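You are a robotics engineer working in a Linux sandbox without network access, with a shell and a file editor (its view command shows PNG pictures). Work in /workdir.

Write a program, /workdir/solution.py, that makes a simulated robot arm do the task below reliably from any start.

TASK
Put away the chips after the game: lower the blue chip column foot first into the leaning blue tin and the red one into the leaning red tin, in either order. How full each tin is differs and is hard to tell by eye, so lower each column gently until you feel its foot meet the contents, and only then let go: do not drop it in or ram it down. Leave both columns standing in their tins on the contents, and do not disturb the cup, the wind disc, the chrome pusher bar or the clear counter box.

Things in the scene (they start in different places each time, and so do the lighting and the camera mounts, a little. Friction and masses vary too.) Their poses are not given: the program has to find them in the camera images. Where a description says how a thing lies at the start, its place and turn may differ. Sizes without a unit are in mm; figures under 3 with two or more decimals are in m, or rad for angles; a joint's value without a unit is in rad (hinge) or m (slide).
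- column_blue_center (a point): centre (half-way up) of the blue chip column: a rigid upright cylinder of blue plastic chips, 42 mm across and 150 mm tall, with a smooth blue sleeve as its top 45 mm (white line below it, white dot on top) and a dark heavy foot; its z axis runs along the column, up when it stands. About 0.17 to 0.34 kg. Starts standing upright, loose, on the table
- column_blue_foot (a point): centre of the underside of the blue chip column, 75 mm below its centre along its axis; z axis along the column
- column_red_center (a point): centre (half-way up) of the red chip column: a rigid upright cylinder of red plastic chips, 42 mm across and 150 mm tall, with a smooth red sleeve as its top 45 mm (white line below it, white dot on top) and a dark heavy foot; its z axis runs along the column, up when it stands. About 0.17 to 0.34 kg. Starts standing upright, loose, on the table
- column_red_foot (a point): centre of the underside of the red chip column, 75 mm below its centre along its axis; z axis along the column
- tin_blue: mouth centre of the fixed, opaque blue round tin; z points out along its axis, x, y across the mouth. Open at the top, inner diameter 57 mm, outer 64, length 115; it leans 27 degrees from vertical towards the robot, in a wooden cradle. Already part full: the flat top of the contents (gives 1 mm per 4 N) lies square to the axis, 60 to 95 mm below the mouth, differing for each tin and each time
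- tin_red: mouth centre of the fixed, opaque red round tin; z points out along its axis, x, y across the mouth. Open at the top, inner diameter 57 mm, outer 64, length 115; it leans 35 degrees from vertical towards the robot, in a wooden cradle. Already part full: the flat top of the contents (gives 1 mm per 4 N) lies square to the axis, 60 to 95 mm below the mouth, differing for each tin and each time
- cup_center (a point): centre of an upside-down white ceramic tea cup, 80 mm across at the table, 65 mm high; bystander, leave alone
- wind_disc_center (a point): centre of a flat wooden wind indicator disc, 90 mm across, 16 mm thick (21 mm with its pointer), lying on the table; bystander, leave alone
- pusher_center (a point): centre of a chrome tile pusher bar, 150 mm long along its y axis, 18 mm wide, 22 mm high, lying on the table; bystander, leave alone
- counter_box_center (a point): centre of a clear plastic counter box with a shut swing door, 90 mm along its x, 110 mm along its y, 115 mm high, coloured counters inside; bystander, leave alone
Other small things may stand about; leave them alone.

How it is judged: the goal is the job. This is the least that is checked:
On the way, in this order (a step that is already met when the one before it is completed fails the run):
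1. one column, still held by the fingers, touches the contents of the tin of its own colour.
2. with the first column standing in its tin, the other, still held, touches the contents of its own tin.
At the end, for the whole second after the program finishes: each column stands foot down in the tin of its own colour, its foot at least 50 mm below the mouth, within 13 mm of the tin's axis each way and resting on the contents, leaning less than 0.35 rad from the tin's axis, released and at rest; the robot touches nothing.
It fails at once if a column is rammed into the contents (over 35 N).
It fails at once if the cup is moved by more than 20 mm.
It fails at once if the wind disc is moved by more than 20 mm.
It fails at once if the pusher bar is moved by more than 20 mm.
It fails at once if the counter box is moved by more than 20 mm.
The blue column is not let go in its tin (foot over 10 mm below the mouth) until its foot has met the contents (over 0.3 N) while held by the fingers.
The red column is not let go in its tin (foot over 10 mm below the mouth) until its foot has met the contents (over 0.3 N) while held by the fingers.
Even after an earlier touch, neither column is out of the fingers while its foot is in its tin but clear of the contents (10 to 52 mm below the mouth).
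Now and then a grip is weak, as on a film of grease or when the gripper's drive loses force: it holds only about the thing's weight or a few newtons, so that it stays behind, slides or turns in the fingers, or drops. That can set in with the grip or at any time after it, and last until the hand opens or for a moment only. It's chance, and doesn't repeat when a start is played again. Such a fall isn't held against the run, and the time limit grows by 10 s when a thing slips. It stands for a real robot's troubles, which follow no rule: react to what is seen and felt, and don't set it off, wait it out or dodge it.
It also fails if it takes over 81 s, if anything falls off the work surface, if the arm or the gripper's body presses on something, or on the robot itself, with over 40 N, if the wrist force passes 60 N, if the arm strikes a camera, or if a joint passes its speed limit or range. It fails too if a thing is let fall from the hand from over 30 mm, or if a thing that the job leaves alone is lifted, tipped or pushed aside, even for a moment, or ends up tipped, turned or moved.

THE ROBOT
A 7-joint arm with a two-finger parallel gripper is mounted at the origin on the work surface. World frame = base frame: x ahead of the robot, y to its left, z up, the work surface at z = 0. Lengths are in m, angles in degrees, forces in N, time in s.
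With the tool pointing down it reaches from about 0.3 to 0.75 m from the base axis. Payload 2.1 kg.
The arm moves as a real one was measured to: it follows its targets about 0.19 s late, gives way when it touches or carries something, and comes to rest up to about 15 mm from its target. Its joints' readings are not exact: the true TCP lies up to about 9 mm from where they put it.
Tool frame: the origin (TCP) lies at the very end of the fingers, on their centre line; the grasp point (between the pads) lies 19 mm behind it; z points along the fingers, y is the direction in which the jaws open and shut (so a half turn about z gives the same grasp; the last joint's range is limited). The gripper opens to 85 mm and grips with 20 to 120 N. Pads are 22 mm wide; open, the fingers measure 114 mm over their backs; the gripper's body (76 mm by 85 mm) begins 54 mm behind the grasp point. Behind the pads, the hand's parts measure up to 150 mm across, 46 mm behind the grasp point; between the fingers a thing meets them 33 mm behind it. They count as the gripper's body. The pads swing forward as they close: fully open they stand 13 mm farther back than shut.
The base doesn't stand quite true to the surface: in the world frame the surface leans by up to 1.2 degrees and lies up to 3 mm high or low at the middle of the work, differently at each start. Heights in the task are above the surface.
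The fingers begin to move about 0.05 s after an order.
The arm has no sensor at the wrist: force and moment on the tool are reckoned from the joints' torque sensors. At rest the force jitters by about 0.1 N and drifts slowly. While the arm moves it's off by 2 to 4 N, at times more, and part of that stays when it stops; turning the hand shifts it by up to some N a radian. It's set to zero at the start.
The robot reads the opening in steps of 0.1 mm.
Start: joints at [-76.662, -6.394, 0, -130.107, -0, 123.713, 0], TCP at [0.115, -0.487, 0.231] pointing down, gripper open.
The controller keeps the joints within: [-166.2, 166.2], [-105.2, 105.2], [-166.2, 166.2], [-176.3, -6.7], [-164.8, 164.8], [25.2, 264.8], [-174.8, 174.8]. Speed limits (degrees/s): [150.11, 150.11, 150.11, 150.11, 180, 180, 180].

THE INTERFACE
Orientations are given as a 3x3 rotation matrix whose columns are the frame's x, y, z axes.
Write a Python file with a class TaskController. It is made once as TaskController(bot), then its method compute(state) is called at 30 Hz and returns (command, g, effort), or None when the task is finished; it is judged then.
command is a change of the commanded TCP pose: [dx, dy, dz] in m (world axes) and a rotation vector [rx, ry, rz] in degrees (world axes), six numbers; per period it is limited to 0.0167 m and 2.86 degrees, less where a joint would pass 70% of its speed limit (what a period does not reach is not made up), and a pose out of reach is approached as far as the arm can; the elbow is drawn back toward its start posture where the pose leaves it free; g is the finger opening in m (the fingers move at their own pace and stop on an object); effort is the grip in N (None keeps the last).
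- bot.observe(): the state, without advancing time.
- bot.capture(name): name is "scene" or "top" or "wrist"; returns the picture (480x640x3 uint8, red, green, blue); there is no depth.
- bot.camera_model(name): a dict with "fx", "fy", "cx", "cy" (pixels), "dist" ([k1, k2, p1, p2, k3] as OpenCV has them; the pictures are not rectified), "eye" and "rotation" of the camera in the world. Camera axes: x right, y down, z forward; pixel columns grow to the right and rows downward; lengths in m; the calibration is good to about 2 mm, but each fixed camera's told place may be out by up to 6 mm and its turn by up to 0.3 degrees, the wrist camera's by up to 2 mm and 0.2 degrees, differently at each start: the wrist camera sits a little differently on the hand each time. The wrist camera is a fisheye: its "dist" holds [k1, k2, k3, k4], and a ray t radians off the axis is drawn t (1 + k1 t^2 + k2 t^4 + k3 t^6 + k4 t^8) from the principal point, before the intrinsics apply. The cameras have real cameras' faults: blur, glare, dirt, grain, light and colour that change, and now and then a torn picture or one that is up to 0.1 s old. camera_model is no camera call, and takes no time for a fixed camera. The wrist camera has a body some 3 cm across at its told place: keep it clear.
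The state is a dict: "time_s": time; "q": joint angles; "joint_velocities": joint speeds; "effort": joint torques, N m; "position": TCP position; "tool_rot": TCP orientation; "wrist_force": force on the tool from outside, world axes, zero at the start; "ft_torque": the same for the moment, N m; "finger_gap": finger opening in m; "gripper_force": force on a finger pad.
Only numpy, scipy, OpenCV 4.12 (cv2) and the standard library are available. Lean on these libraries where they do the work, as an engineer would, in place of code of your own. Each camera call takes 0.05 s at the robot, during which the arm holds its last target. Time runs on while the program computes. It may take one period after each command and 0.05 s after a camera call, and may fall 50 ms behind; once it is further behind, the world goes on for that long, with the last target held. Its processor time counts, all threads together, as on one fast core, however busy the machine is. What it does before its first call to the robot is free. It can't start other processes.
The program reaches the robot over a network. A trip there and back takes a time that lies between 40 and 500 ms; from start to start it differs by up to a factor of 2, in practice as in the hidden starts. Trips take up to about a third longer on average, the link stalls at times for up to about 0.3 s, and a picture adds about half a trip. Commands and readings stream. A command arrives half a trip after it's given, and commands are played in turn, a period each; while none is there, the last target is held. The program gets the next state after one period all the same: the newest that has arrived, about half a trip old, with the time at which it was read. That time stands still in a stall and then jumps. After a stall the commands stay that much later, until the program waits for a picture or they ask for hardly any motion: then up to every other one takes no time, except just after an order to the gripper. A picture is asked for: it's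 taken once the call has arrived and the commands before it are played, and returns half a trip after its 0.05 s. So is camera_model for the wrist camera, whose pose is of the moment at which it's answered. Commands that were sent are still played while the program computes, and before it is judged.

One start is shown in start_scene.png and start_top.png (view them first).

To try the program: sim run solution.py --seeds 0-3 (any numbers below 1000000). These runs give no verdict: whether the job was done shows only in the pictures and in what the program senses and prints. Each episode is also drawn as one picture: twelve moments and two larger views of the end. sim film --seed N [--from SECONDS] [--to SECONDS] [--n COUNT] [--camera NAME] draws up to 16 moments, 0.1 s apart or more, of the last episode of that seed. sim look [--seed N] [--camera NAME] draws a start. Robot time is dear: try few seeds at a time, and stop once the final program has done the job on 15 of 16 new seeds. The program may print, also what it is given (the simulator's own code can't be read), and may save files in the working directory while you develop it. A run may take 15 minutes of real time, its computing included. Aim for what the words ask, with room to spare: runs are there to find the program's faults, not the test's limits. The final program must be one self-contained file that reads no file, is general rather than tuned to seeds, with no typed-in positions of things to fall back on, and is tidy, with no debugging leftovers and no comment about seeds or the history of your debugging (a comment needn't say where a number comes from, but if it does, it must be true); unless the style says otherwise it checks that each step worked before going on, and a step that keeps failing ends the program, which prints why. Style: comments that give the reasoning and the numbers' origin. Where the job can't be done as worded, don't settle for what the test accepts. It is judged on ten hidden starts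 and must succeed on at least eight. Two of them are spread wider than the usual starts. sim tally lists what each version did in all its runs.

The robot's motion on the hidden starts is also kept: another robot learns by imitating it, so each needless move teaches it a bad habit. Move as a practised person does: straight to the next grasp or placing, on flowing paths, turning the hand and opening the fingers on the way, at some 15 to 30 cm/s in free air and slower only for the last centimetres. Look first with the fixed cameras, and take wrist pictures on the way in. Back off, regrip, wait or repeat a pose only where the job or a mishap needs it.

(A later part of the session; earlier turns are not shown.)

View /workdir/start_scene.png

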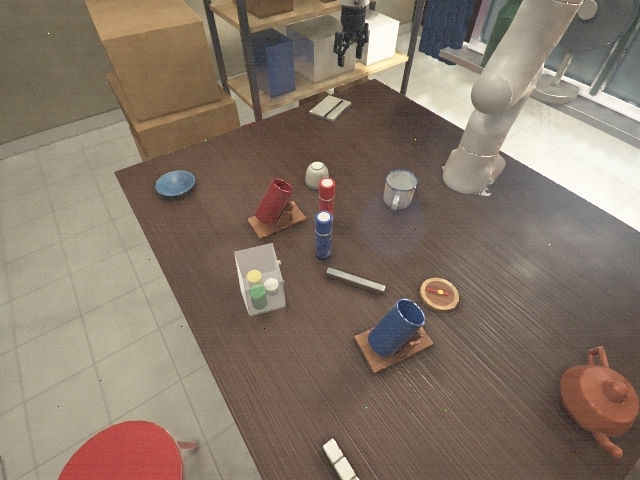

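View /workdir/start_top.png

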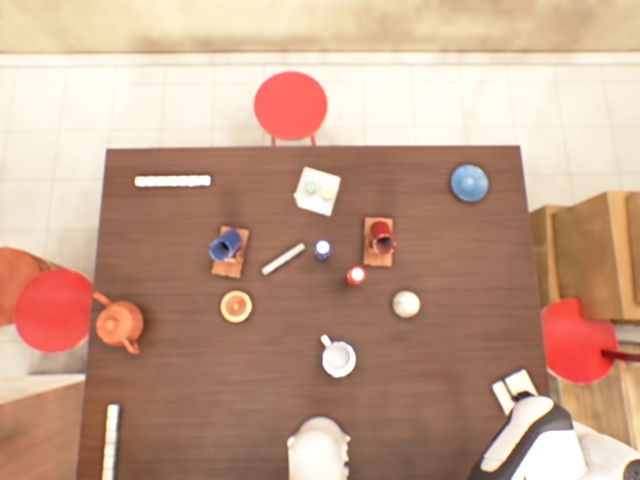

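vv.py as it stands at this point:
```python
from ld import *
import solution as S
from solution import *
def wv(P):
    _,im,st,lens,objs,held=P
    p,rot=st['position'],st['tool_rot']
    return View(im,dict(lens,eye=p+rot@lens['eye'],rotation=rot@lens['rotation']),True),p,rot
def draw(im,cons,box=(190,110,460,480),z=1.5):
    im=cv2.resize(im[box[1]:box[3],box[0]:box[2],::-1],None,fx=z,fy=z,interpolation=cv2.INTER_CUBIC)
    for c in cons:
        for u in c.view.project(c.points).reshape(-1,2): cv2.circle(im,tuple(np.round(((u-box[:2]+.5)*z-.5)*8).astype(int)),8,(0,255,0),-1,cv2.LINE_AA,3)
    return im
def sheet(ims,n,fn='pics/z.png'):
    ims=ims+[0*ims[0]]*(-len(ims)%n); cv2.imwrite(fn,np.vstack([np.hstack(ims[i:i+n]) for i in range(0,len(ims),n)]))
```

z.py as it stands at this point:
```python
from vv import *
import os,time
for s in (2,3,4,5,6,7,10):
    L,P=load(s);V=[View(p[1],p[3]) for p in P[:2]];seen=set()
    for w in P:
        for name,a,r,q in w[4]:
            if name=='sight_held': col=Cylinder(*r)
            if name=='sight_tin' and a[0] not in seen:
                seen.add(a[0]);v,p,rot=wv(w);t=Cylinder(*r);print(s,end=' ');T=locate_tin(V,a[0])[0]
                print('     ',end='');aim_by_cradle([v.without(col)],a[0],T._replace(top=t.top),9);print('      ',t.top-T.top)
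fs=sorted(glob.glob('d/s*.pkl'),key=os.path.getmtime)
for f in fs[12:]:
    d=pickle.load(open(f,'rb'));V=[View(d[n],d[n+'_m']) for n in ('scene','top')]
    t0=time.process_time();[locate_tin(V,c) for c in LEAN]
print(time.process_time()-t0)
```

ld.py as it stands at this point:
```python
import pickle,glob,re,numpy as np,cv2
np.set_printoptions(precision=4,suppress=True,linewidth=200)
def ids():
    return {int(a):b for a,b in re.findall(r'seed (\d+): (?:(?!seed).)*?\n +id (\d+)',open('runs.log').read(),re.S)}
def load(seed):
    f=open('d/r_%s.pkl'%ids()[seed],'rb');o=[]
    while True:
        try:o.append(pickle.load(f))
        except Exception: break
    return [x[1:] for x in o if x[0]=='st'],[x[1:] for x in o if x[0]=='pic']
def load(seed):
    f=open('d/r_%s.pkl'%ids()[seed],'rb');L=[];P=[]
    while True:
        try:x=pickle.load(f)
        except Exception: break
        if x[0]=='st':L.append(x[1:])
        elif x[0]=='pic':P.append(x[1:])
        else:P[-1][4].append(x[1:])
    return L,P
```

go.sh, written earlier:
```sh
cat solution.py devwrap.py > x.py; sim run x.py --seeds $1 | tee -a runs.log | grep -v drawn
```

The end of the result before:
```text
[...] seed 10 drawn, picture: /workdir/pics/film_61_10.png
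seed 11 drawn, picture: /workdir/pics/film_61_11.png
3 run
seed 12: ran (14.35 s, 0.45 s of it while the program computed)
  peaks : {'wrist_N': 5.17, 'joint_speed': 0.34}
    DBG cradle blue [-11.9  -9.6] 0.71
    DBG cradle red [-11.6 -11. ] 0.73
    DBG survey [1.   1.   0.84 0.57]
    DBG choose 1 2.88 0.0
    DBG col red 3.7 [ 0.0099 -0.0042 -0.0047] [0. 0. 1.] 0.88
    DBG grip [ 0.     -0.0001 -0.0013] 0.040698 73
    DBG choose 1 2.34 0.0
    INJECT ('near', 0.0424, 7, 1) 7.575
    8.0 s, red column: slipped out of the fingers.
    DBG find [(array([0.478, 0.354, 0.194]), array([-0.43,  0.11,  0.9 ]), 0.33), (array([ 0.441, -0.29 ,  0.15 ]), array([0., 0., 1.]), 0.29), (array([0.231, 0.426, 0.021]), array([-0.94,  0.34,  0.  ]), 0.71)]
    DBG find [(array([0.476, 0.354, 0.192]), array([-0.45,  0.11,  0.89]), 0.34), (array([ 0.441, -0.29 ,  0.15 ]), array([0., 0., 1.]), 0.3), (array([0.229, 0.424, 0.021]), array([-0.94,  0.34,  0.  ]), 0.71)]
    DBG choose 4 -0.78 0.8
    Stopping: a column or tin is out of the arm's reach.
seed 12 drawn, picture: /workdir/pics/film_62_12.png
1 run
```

```bash
cd /workdir; cat > z.py <<'E'
from vv import *
ims=[]
for s in (9,10,11,12):
    P=load(s)[1];ims.append([p for p in P if p[0]=='scene'][-1][1][100:480,120:580,::-1])
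for s in (9,10,11,12):
    P=load(s)[1];ims.append([p for p in P if p[0]=='top'][-1][1][100:480,100:560,::-1])
P=[p for p in load(9)[1] if p[0]=='wrist']
for p in (P[-4],P[-1]): ims.append(cv2.resize(p[1][...,::-1],(460,380)))
sheet(ims,4)
E
python3 z.py
```

View /workdir/pics/z.png

View /workdir/pics/film_61_9.png

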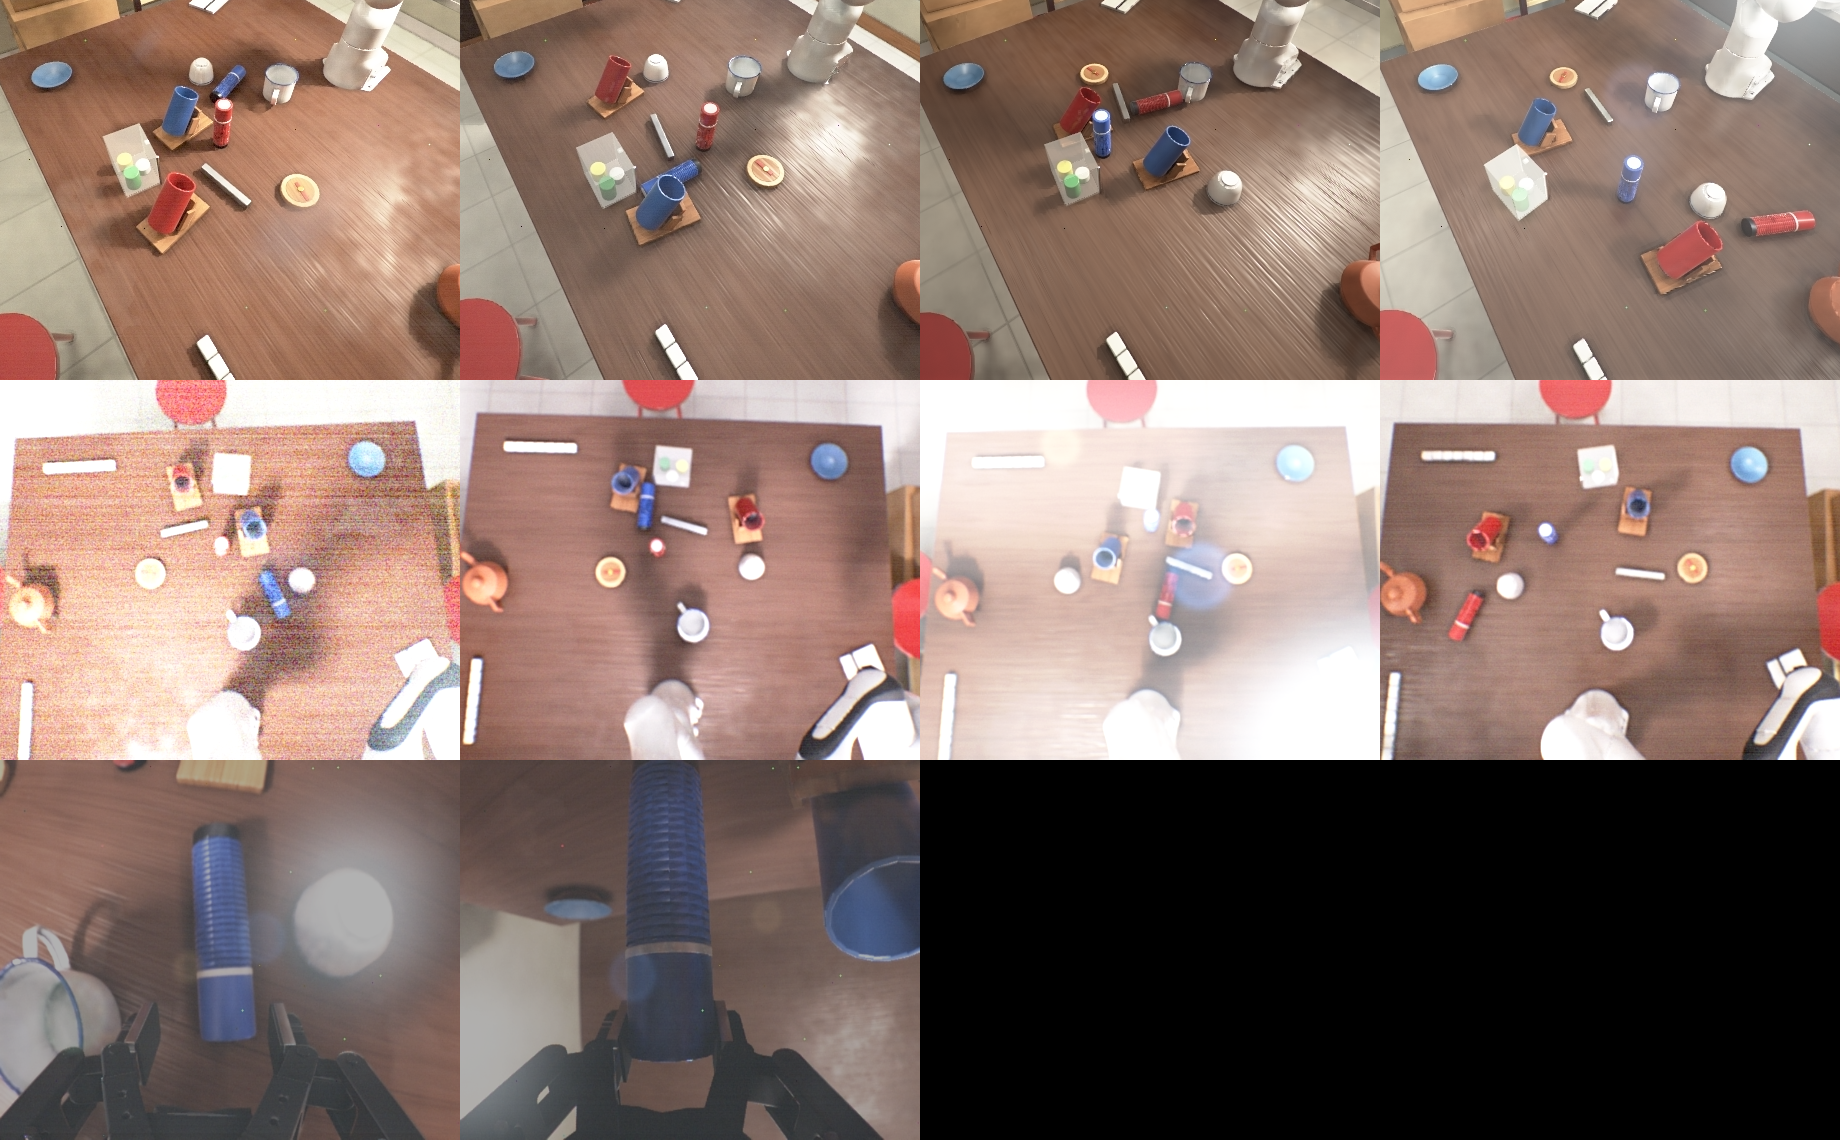

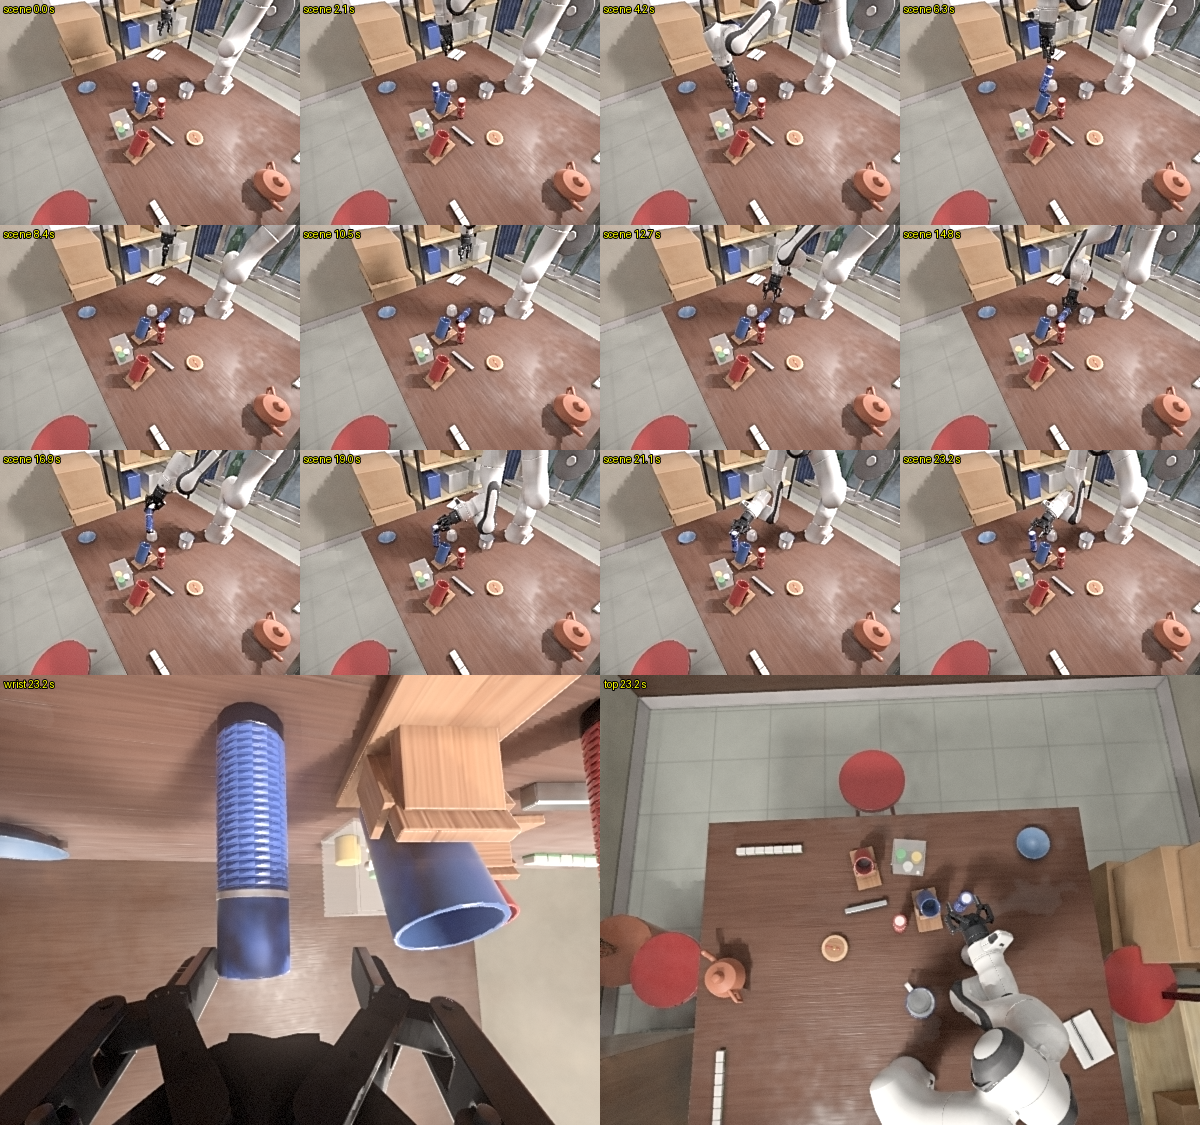

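```bash
cd /workdir; sh go.sh 20-35 | grep -v -e printed -e ' id ' -e cradle -e 'choose 1 ' -e 'DBG grip' | sed 's/(forces smoothed.*limit)//; s/    DBG//'; cat > gf.py <<'E'
import sys;from ld import *
for s in range(int(sys.argv[1]),int(sys.argv[2])+1):
    L,P=load(s);ev=[];firm=False
    for l in L:
        st=l[0]
        if l[3]>.01: firm=False
        elif st['gripper_force']>60: firm=True
        elif firm: ev.append((round(st['time_s'],2),round(st['gripper_force']),round(st['finger_gap']*1e3,1)))
    if ev: print(s,len(ev),ev[:3],ev[-1])
E
python3 gf.py 20 35
```

```text
seed 20: ran (23.23 s, 0.5 s of it while the program computed)
  peaks : {'wrist_N': 6.87, 'joint_speed': 0.35}
 survey [1.   0.96 0.8  0.58]
 col blue 3.9 [ 0.0109 -0.0012 -0.0055] [0. 0. 1.] 0.88
 held 7.9 [-0.0069  0.001  -0.0407] [ 0.0354 -0.0004  0.1032] 0.93
 tin blue [-0.0027  0.0023  0.0036] 0.72 [ 0.028 -0.006  0.162]
 touch 11.3 0.0763 0.0877 0.0024
 col red 13.8 [ 0.0144 -0.0083 -0.0045] [0. 0. 1.] 0.81
 held 17.4 [-0.0045  0.001  -0.0361] [0.0364 0.0014 0.1082] 0.79
 tin red [-0.0011  0.0118  0.0035] 0.47 [ 0.032 -0.014  0.165]
 touch 20.6 0.0709 0.0843 0.0015
 final 1.0
    Both columns were let go on the contents of their tins.
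seed 21: ran (24.01 s, 0.4 s of it while the program computed)
  peaks : {'wrist_N': 7.61, 'joint_speed': 0.24}
 survey [0.71 0.5  0.6  0.38]
 col red 3.6 [ 0.0085 -0.0093 -0.0032] [0. 0. 1.] 0.86
 held 7.4 [-0.0063  0.0012 -0.0409] [0.0318 0.001  0.1042] 0.85
 tin red [0.0007 0.0003 0.0036] 0.69 [ 0.03  -0.006  0.165]
 touch 11.3 0.0868 0.1021 0.0008
 col blue 14.6 [ 0.0078 -0.0084 -0.0055] [0. 0. 1.] 0.87
 held 18.2 [-0.0061  0.0013 -0.0385] [0.0325 0.0006 0.1065] 0.79
 tin blue [ 0.0059 -0.0001  0.0002] 0.61 [0.033 0.    0.17 ]
 touch 21.4 0.0696 0.0828 0.0028
 final 1.0
    Both columns were let go on the contents of their tins.
seed 22: ran (23.98 s, 0.42 s of it while the program computed)
  peaks : {'wrist_N': 9.39, 'joint_speed': 0.32}
 survey [0.99 0.99 0.85 0.65]
 col blue 3.9 [ 0.0141 -0.0093 -0.006 ] [0. 0. 1.] 0.87
 held 8.1 [-0.0065  0.0011 -0.0347] [0.0313 0.0006 0.1105] 0.86
 tin blue [-0.0001  0.0043  0.0036] 0.63 [ 0.029 -0.006  0.166]
 touch 11.3 0.0761 0.088 0.0029
 col red 13.9 [ 0.0115 -0.0101 -0.0064] [0. 0. 1.] 0.78
 held 17.6 [-0.0045  0.0013 -0.0375] [ 0.034  -0.0012  0.1074] 0.73
 tin red [0.0064 0.0111 0.0043] 0.51 [ 0.038 -0.009  0.168]
 touch 21.1 0.0753 0.091 0.0004
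 final 1.0
    Both columns were let go on the contents of their tins.
seed 23: ran (24.17 s, 0.43 s of it while the program computed)
  peaks : {'wrist_N': 6.42, 'joint_speed': 0.23}
 survey [1.   0.88 0.93 0.73]
 col blue 3.7 [ 0.011  -0.0065  0.0009] [0. 0. 1.] 0.81
 held 8.2 [-0.0076  0.0011 -0.0377] [ 0.0341 -0.0006  0.1063] 0.79
 tin blue [ 0.0183  0.0045 -0.008 ] 0.34 [ 0.043 -0.011  0.178]
 touch 11.2 0.0577 0.074 0.0011
 col red 13.9 [ 0.0146 -0.0021 -0.0013] [0. 0. 1.] 0.6
 held 18.1 [-0.006   0.0008 -0.0391] [0.0366 0.0013 0.1047] 0.67
 tin red [0.0007 0.0031 0.0126] 0.57 [ 0.033 -0.003  0.156]
 touch 21.6 0.0765 0.0885 0.0026
 final 0.81
    Both columns were let go on the contents of their tins.
seed 24: ran (55.7 s, 1.89 s of it while the program computed)
  peaks : {'wrist_N': 1.97, 'joint_speed': 0.24}
 survey [0.99 0.99 0.88 0.49]
 col red 3.2 [-0.0206  0.0202 -0.0006] [0. 0. 1.] 0.57
    5.3 s, red column: the fingers got no firm hold.
 find [(array([0.563, 0.277, 0.168]), array([-0.67,  0.05,  0.74]), 0.6), (array([ 0.53 , -0.205,  0.15 ]), array([0., 0., 1.]), 0.51), (array([ 0.552, -0.17 ,  0.021]), array([0.5 , 0.87, 0.  ]), 0.41)]
 find [(array([0.567, 0.278, 0.155]), array([-0.69,  0.07,  0.72]), 0.47), (array([ 0.531, -0.205,  0.15 ]), array([0., 0., 1.]), 0.51), (array([ 0.552, -0.17 ,  0.021]), array([0.5 , 0.87, 0.  ]), 0.41)]
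 find [(array([0.567, 0.278, 0.154]), array([-0.69,  0.07,  0.72]), 0.47), (array([ 0.531, -0.205,  0.15 ]), array([0., 0., 1.]), 0.5), (array([ 0.552, -0.17 ,  0.021]), array([0.5 , 0.87, 0.  ]), 0.41)]
 col red 12.2 [-0.0511  0.0435 -0.0017] [0. 0. 1.] 0.42
    14.2 s, red column: the fingers got no firm hold.
 find [(array([0.567, 0.278, 0.155]), array([-0.69,  0.07,  0.72]), 0.45), (array([ 0.531, -0.205,  0.15 ]), array([0., 0., 1.]), 0.51), (array([ 0.552, -0.17 ,  0.021]), array([0.5 , 0.87, 0.  ]), 0.41)]
 find [(array([0.567, 0.278, 0.154]), array([-0.69,  0.07,  0.72]), 0.48), (array([ 0.531, -0.205,  0.15 ]), array([0., 0., 1.]), 0.51), (array([ 0.552, -0.17 ,  0.021]), array([0.5 , 0.87, 0.  ]), 0.41)]
 col red 20.8 [-0.0565  0.0756  0.0011] [0. 0. 1.] 0.41
    22.9 s, red column: the fingers got no firm hold.
 find [(array([0.567, 0.278, 0.155]), array([-0.69,  0.07,  0.72]), 0.45), (array([ 0.531, -0.205,  0.15 ]), array([0., 0., 1.]), 0.5), (array([ 0.552, -0.17 ,  0.021]), array([0.5 , 0.87, 0.  ]), 0.41)]
 find [(array([0.567, 0.278, 0.155]), array([-0.69,  0.07,  0.72]), 0.47), (array([ 0.531, -0.205,  0.15 ]), array([0., 0., 1.]), 0.51), (array([ 0.552, -0.17 ,  0.021]), array([0.5 , 0.87, 0.  ]), 0.41)]
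 col red 30.2 [-0.0777  0.0977  0.0012] [0. 0. 1.] 0.37
    31.9 s, red column: the fingers got no firm hold.
 find [(array([0.567, 0.279, 0.154]), array([-0.69,  0.08,  0.72]), 0.45), (array([ 0.531, -0.205,  0.15 ]), array([0., 0., 1.]), 0.51), (array([ 0.552, -0.17 ,  0.021]), array([0.5 , 0.87, 0.  ]), 0.41)]
 find [(array([0.567, 0.278, 0.154]), array([-0.69,  0.07,  0.72]), 0.47), (array([ 0.531, -0.205,  0.15 ]), array([0., 0., 1.]), 0.51), (array([ 0.552, -0.17 ,  0.021]), array([0.5 , 0.87, 0.  ]), 0.41)]
 col red 38.6 [-0.0902  0.1266 -0.0003] [0. 0. 1.] 0.27
 col red 38.8 [-0.0907  0.1261 -0.0016] [0. 0. 1.] 0.44
    40.5 s, red column: the fingers got no firm hold.
 find [(array([0.563, 0.277, 0.168]), array([-0.67,  0.05,  0.74]), 0.6), (array([ 0.531, -0.205,  0.15 ]), array([0., 0., 1.]), 0.51), (array([ 0.552, -0.17 ,  0.021]), array([0.5 , 0.87, 0.  ]), 0.42)]
 find [(array([0.567, 0.278, 0.155]), array([-0.69,  0.07,  0.72]), 0.47), (array([ 0.531, -0.205,  0.15 ]), array([0., 0., 1.]), 0.51), (array([ 0.552, -0.17 ,  0.021]), array([0.5 , 0.87, 0.  ]), 0.42)]
 find [(array([0.567, 0.278, 0.154]), array([-0.69,  0.07,  0.72]), 0.48), (array([ 0.531, -0.205,  0.15 ]), array([0., 0., 1.]), 0.51), (array([ 0.552, -0.17 ,  0.021]), array([0.5 , 0.87, 0.  ]), 0.41)]
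 col red 47.7 [-0.1007  0.1536 -0.0005] [0. 0. 1.] 0.12
 col red 47.8 [-0.1005  0.153  -0.0005] [0. 0. 1.] 0.14
 col red 47.9 [-0.091   0.149   0.0004] [0. 0. 1.] 0.28
    47.9 s, red column: isn't where it was expected.
 find [(array([0.567, 0.278, 0.154]), array([-0.69,  0.07,  0.72]), 0.46), (array([ 0.531, -0.205,  0.15 ]), array([0., 0., 1.]), 0.5), (array([ 0.552, -0.17 ,  0.021]), array([0.5 , 0.87, 0.  ]), 0.41)]
 find [(array([0.567, 0.278, 0.154]), array([-0.69,  0.07,  0.72]), 0.47), (array([ 0.531, -0.205,  0.15 ]), array([0., 0., 1.]), 0.51), (array([ 0.552, -0.17 ,  0.021]), array([0.5 , 0.87, 0.  ]), 0.42)]
 col red 54.2 [-0.1046  0.149   0.0012] [0. 0. 1.] 0.13
 col red 54.3 [-0.1005  0.1536 -0.0007] [0. 0. 1.] 0.15
 col red 54.4 [-0.0999  0.1531 -0.0002] [0. 0. 1.] 0.16
    54.4 s, red column: isn't where it was expected.
    Stopping: the red column is not in its tin after 7 tries.
seed 25: ran (23.25 s, 0.47 s of it while the program computed)
  peaks : {'wrist_N': 7.46, 'joint_speed': 0.37}
 survey [0.97 0.99 0.85 0.55]
 col red 3.4 [ 0.0175 -0.0002 -0.0003] [0. 0. 1.] 0.82
 held 7.2 [-0.0042  0.0022 -0.0369] [0.0261 0.0023 0.11  ] 0.76
 tin red [ 0.0015 -0.0035 -0.0052] 0.46 [0.029 0.002 0.171]
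 touch 10.4 0.0552 0.0689 0.0019
 col blue 13.7 [ 0.0153 -0.0074 -0.0041] [0. 0. 1.] 0.8
 held 16.9 [-0.006   0.0027 -0.0396] [ 0.032  -0.0011  0.1054] 0.85
 tin blue [0.003  0.0011 0.0043] 0.43 [ 0.031 -0.002  0.162]
 touch 20.7 0.0881 0.1011 0.0012
 final 1.0
    Both columns were let go on the contents of their tins.
seed 26: ran (23.69 s, 0.4 s of it while the program computed)
  peaks : {'wrist_N': 5.79, 'joint_speed': 0.22}
 survey [0.95 0.89 0.75 0.62]
 col blue 3.5 [ 0.0103 -0.0117 -0.0055] [0. 0. 1.] 0.85
 held 7.2 [-0.0047  0.0014 -0.0384] [0.0347 0.0019 0.1063] 0.79
 tin blue [0.008  0.0035 0.0046] 0.66 [ 0.036 -0.     0.163]
 touch 11.0 0.0891 0.1011 0.0002
 col red 13.6 [ 0.006  -0.0133 -0.0075] [0. 0. 1.] 0.7
 held 18.2 [-0.0046  0.0017 -0.036 ] [0.036  0.0002 0.1083] 0.65
 tin red [ 0.0228 -0.0007 -0.0079] 0.4 [ 0.045 -0.003  0.185]
 touch 21.1 0.0574 0.0704 0.0005
 final 0.99
    Both columns were let go on the contents of their tins.
seed 27: ran (24.18 s, 0.39 s of it while the program computed)
  peaks : {'wrist_N': 5.3, 'joint_speed': 0.27}
 survey [1.   0.99 0.91 0.59]
 col red 3.5 [-0.0026 -0.0149 -0.0027] [0. 0. 1.] 0.52
 held 8.2 [-0.004   0.0003 -0.0338] [ 0.0366 -0.002   0.1105] 0.8
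 tin red [0.0185 0.016  0.0134] 0.38 [ 0.045 -0.019  0.16 ]
 touch 11.6 0.0795 0.091 0.0028
 col blue 14.1 [ 0.0029 -0.0041 -0.0034] [0. 0. 1.] 0.73
 held 18.8 [-0.0068  0.0002 -0.0402] [ 0.0358 -0.0029  0.1035] 0.79
 tin blue [ 0.0001 -0.0044  0.0006] 0.49 [0.026 0.005 0.169]
 touch 21.6 0.0594 0.073 0.0013
 final 0.99
    Both columns were let go on the contents of their tins.
seed 28: ran (23.74 s, 0.37 s of it while the program computed)
  peaks : {'wrist_N': 8.98, 'joint_speed': 0.39}
 survey [1.   0.94 0.95 0.66]
 col red 3.9 [ 0.0138 -0.0112 -0.0034] [0. 0. 1.] 0.72
 held 7.9 [-0.007   0.0023 -0.0391] [0.034  0.0004 0.1052] 0.77
 tin red [-0.0053 -0.0037 -0.0027] 0.59 [0.024 0.001 0.169]
 touch 11.8 0.0804 0.0909 0.0016
 col blue 14.7 [ 0.0094 -0.0139 -0.005 ] [0. 0. 1.] 0.57
 held 18.2 [-0.0078  0.0028 -0.038 ] [0.0311 0.0006 0.1068] 0.47
 tin blue [ 0.0101 -0.      0.0032] 0.38 [ 0.038 -0.004  0.163]
 touch 21.2 0.0599 0.0712 0.0024
 final 1.0
    Both columns were let go on the contents of their tins.
seed 29: ran (24.44 s, 0.47 s of it while the program computed)
  peaks : {'wrist_N': 11.22, 'joint_speed': 0.22}
 survey [0.83 0.84 0.8  0.42]
 col blue 3.7 [ 0.0056 -0.0075 -0.0035] [0. 0. 1.] 0.81
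 held 7.3 [-0.0065  0.0012 -0.0382] [ 0.0333 -0.0005  0.1064] 0.73
 tin blue [0.0064 0.0009 0.0033] 0.35 [ 0.033 -0.002  0.165]
 touch 11.4 0.088 0.1108 0.0011
 col red 14.2 [ 0.0023 -0.0002 -0.0046] [0. 0. 1.] 0.55
 held 18.5 [-0.0045  0.0009 -0.036 ] [0.0368 0.001  0.1082] 0.82
 tin red [ 0.0064 -0.0046  0.0078] 0.54 [0.035 0.002 0.163]
 touch 21.7 0.0668 0.0811 0.0
 final 0.99
    Both columns were let go on the contents of their tins.
seed 30: ran (23.41 s, 0.52 s of it while the program computed)
  peaks : {'wrist_N': 8.54, 'joint_speed': 0.41}
 survey [0.99 0.93 0.86 0.43]
 col red 3.5 [ 0.0026 -0.0084 -0.0061] [0. 0. 1.] 0.62
 held 7.0 [-0.005   0.001  -0.0378] [ 0.0373 -0.0003  0.1062] 0.8
 tin red [0.0117 0.005  0.0051] 0.57 [ 0.04  -0.007  0.168]
 touch 10.7 0.0877 0.1002 0.0008
 col blue 12.9 [ 0.0121 -0.0033 -0.0083] [0. 0. 1.] 0.8
 held 16.7 [-0.0017  0.001  -0.0359] [0.0395 0.0007 0.1083] 0.79
 tin blue [ 0.0035 -0.0003  0.0057] 0.55 [0.03  0.002 0.162]
 touch 20.4 0.077 0.0956 0.0005
 final 1.0
    Both columns were let go on the contents of their tins.
seed 31: ran (24.05 s, 0.38 s of it while the program computed)
  peaks : {'wrist_N': 6.92, 'joint_speed': 0.27}
 survey [1.   0.89 0.8  0.54]
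 col blue 3.1 [-0.0013 -0.0073 -0.0065] [0. 0. 1.] 0.8
 held 6.4 [-0.0036 -0.0003 -0.0379] [ 0.0383 -0.0007  0.1062] 0.92
 tin blue [ 0.0025  0.0023 -0.0001] 0.71 [ 0.031 -0.004  0.165]
 touch 10.5 0.0854 0.101 0.0004
 col red 14.1 [ 0.0071  0.001  -0.0046] [0. 0. 1.] 0.74
 held 17.8 [-0.0046 -0.0001 -0.0362] [ 0.0388 -0.0025  0.1074] 0.78
 tin red [0.0001 0.0012 0.0101] 0.35 [ 0.033 -0.003  0.155]
 touch 21.4 0.0773 0.0902 0.0004
 final 1.0
    Both columns were let go on the contents of their tins.
seed 32: ran (24.66 s, 0.4 s of it while the program computed)
  peaks : {'wrist_N': 8.07, 'joint_speed': 0.35}
 survey [0.95 0.87 0.74 0.72]
 col red 3.9 [ 0.0156 -0.0098 -0.0042] [0. 0. 1.] 0.91
 held 8.0 [-0.0067  0.0016 -0.039 ] [ 0.0345 -0.0004  0.1052] 0.67
 tin red [0.0042 0.0051 0.0041] 0.36 [ 0.036 -0.005  0.165]
 touch 11.6 0.081 0.092 0.0003
 col blue 14.2 [ 0.0113 -0.0088 -0.0037] [0. 0. 1.] 0.87
 held 17.7 [-0.0049  0.0012 -0.0399] [0.0364 0.0031 0.1043] 0.87
 tin blue [ 0.0004 -0.0003  0.0044] 0.61 [ 0.032 -0.     0.161]
 touch 21.7 0.0781 0.095 0.0003
 final 1.0
    Both columns were let go on the contents of their tins.
seed 33: ran (25.01 s, 0.41 s of it while the program computed)
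  peaks : {'wrist_N': 7.16, 'joint_speed': 0.31}
 survey [1.   0.98 0.93 0.72]
 col red 3.8 [ 0.011  -0.0072 -0.0041] [0. 0. 1.] 0.78
 held 8.2 [-0.005   0.0014 -0.0371] [ 0.0318 -0.0013  0.1083] 0.76
 tin red [0.0024 0.0074 0.0067] 0.42 [ 0.035 -0.011  0.161]
 touch 12.2 0.0902 0.1011 0.0005
 col blue 14.7 [ 0.0076 -0.0041 -0.0038] [0. 0. 1.] 0.77
 held 18.8 [-0.0046  0.001  -0.0384] [0.0344 0.0008 0.1065] 0.85
 tin blue [ 0.0031 -0.0006  0.0017] 0.68 [0.032 0.002 0.165]
 touch 22.4 0.0738 0.086 0.001
 final 1.0
    Both columns were let go on the contents of their tins.
seed 34: ran (23.22 s, 0.42 s of it while the program computed)
  peaks : {'wrist_N': 6.1, 'joint_speed': 0.39}
 survey [0.99 0.98 0.88 0.55]
 col blue 4.0 [ 0.011  -0.0018 -0.0046] [0. 0. 1.] 0.82
 held 8.3 [-0.0044  0.0025 -0.0377] [ 0.0357 -0.001   0.1068] 0.81
 tin blue [0.0069 0.0002 0.0037] 0.55 [ 0.036 -0.     0.163]
 touch 11.2 0.0593 0.0714 0.0021
 col red 13.8 [ 0.0055 -0.0132 -0.0046] [0. 0. 1.] 0.55
 held 17.8 [-0.0035  0.0021 -0.0356] [0.0354 0.0005 0.1092] 0.83
 tin red [0.0043 0.0104 0.    ] 0.62 [ 0.035 -0.008  0.173]
 touch 20.6 0.0608 0.0729 0.0006
 final 1.0
    Both columns were let go on the contents of their tins.
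seed 35: ran (23.22 s, 0.36 s of it while the program computed)
  peaks : {'wrist_N': 5.36, 'joint_speed': 0.28}
 survey [1.   0.86 0.72 0.62]
 col blue 4.2 [ 0.0099 -0.0033 -0.0025] [0. 0. 1.] 0.81
 held 8.2 [-0.0024  0.0007 -0.0339] [ 0.0312 -0.      0.1123] 0.74
 tin blue [-0.0002  0.0017  0.0005] 0.35 [ 0.031 -0.006  0.165]
 touch 11.6 0.0644 0.0769 0.0016
 col red 13.7 [ 0.0087 -0.0016 -0.0042] [0. 0. 1.] 0.61
 held 17.9 [-0.0038  0.0006 -0.0347] [ 0.0349 -0.0004  0.1102] 0.7
 tin red [ 0.0104  0.0024 -0.0013] 0.41 [0.038 0.002 0.173]
 touch 20.6 0.0563 0.0679 0.0002
 final 0.98
    Both columns were let go on the contents of their tins.
16 run
30 3 [(14.53, 49, 41.1), (14.56, 21, 41.6), (14.6, 10, 41.7)] (14.6, 10, 41.7)
35 39 [(5.84, 58, 41.0), (5.87, 56, 41.0), (5.91, 54, 41.0)] (7.11, 54, 41.0)
```

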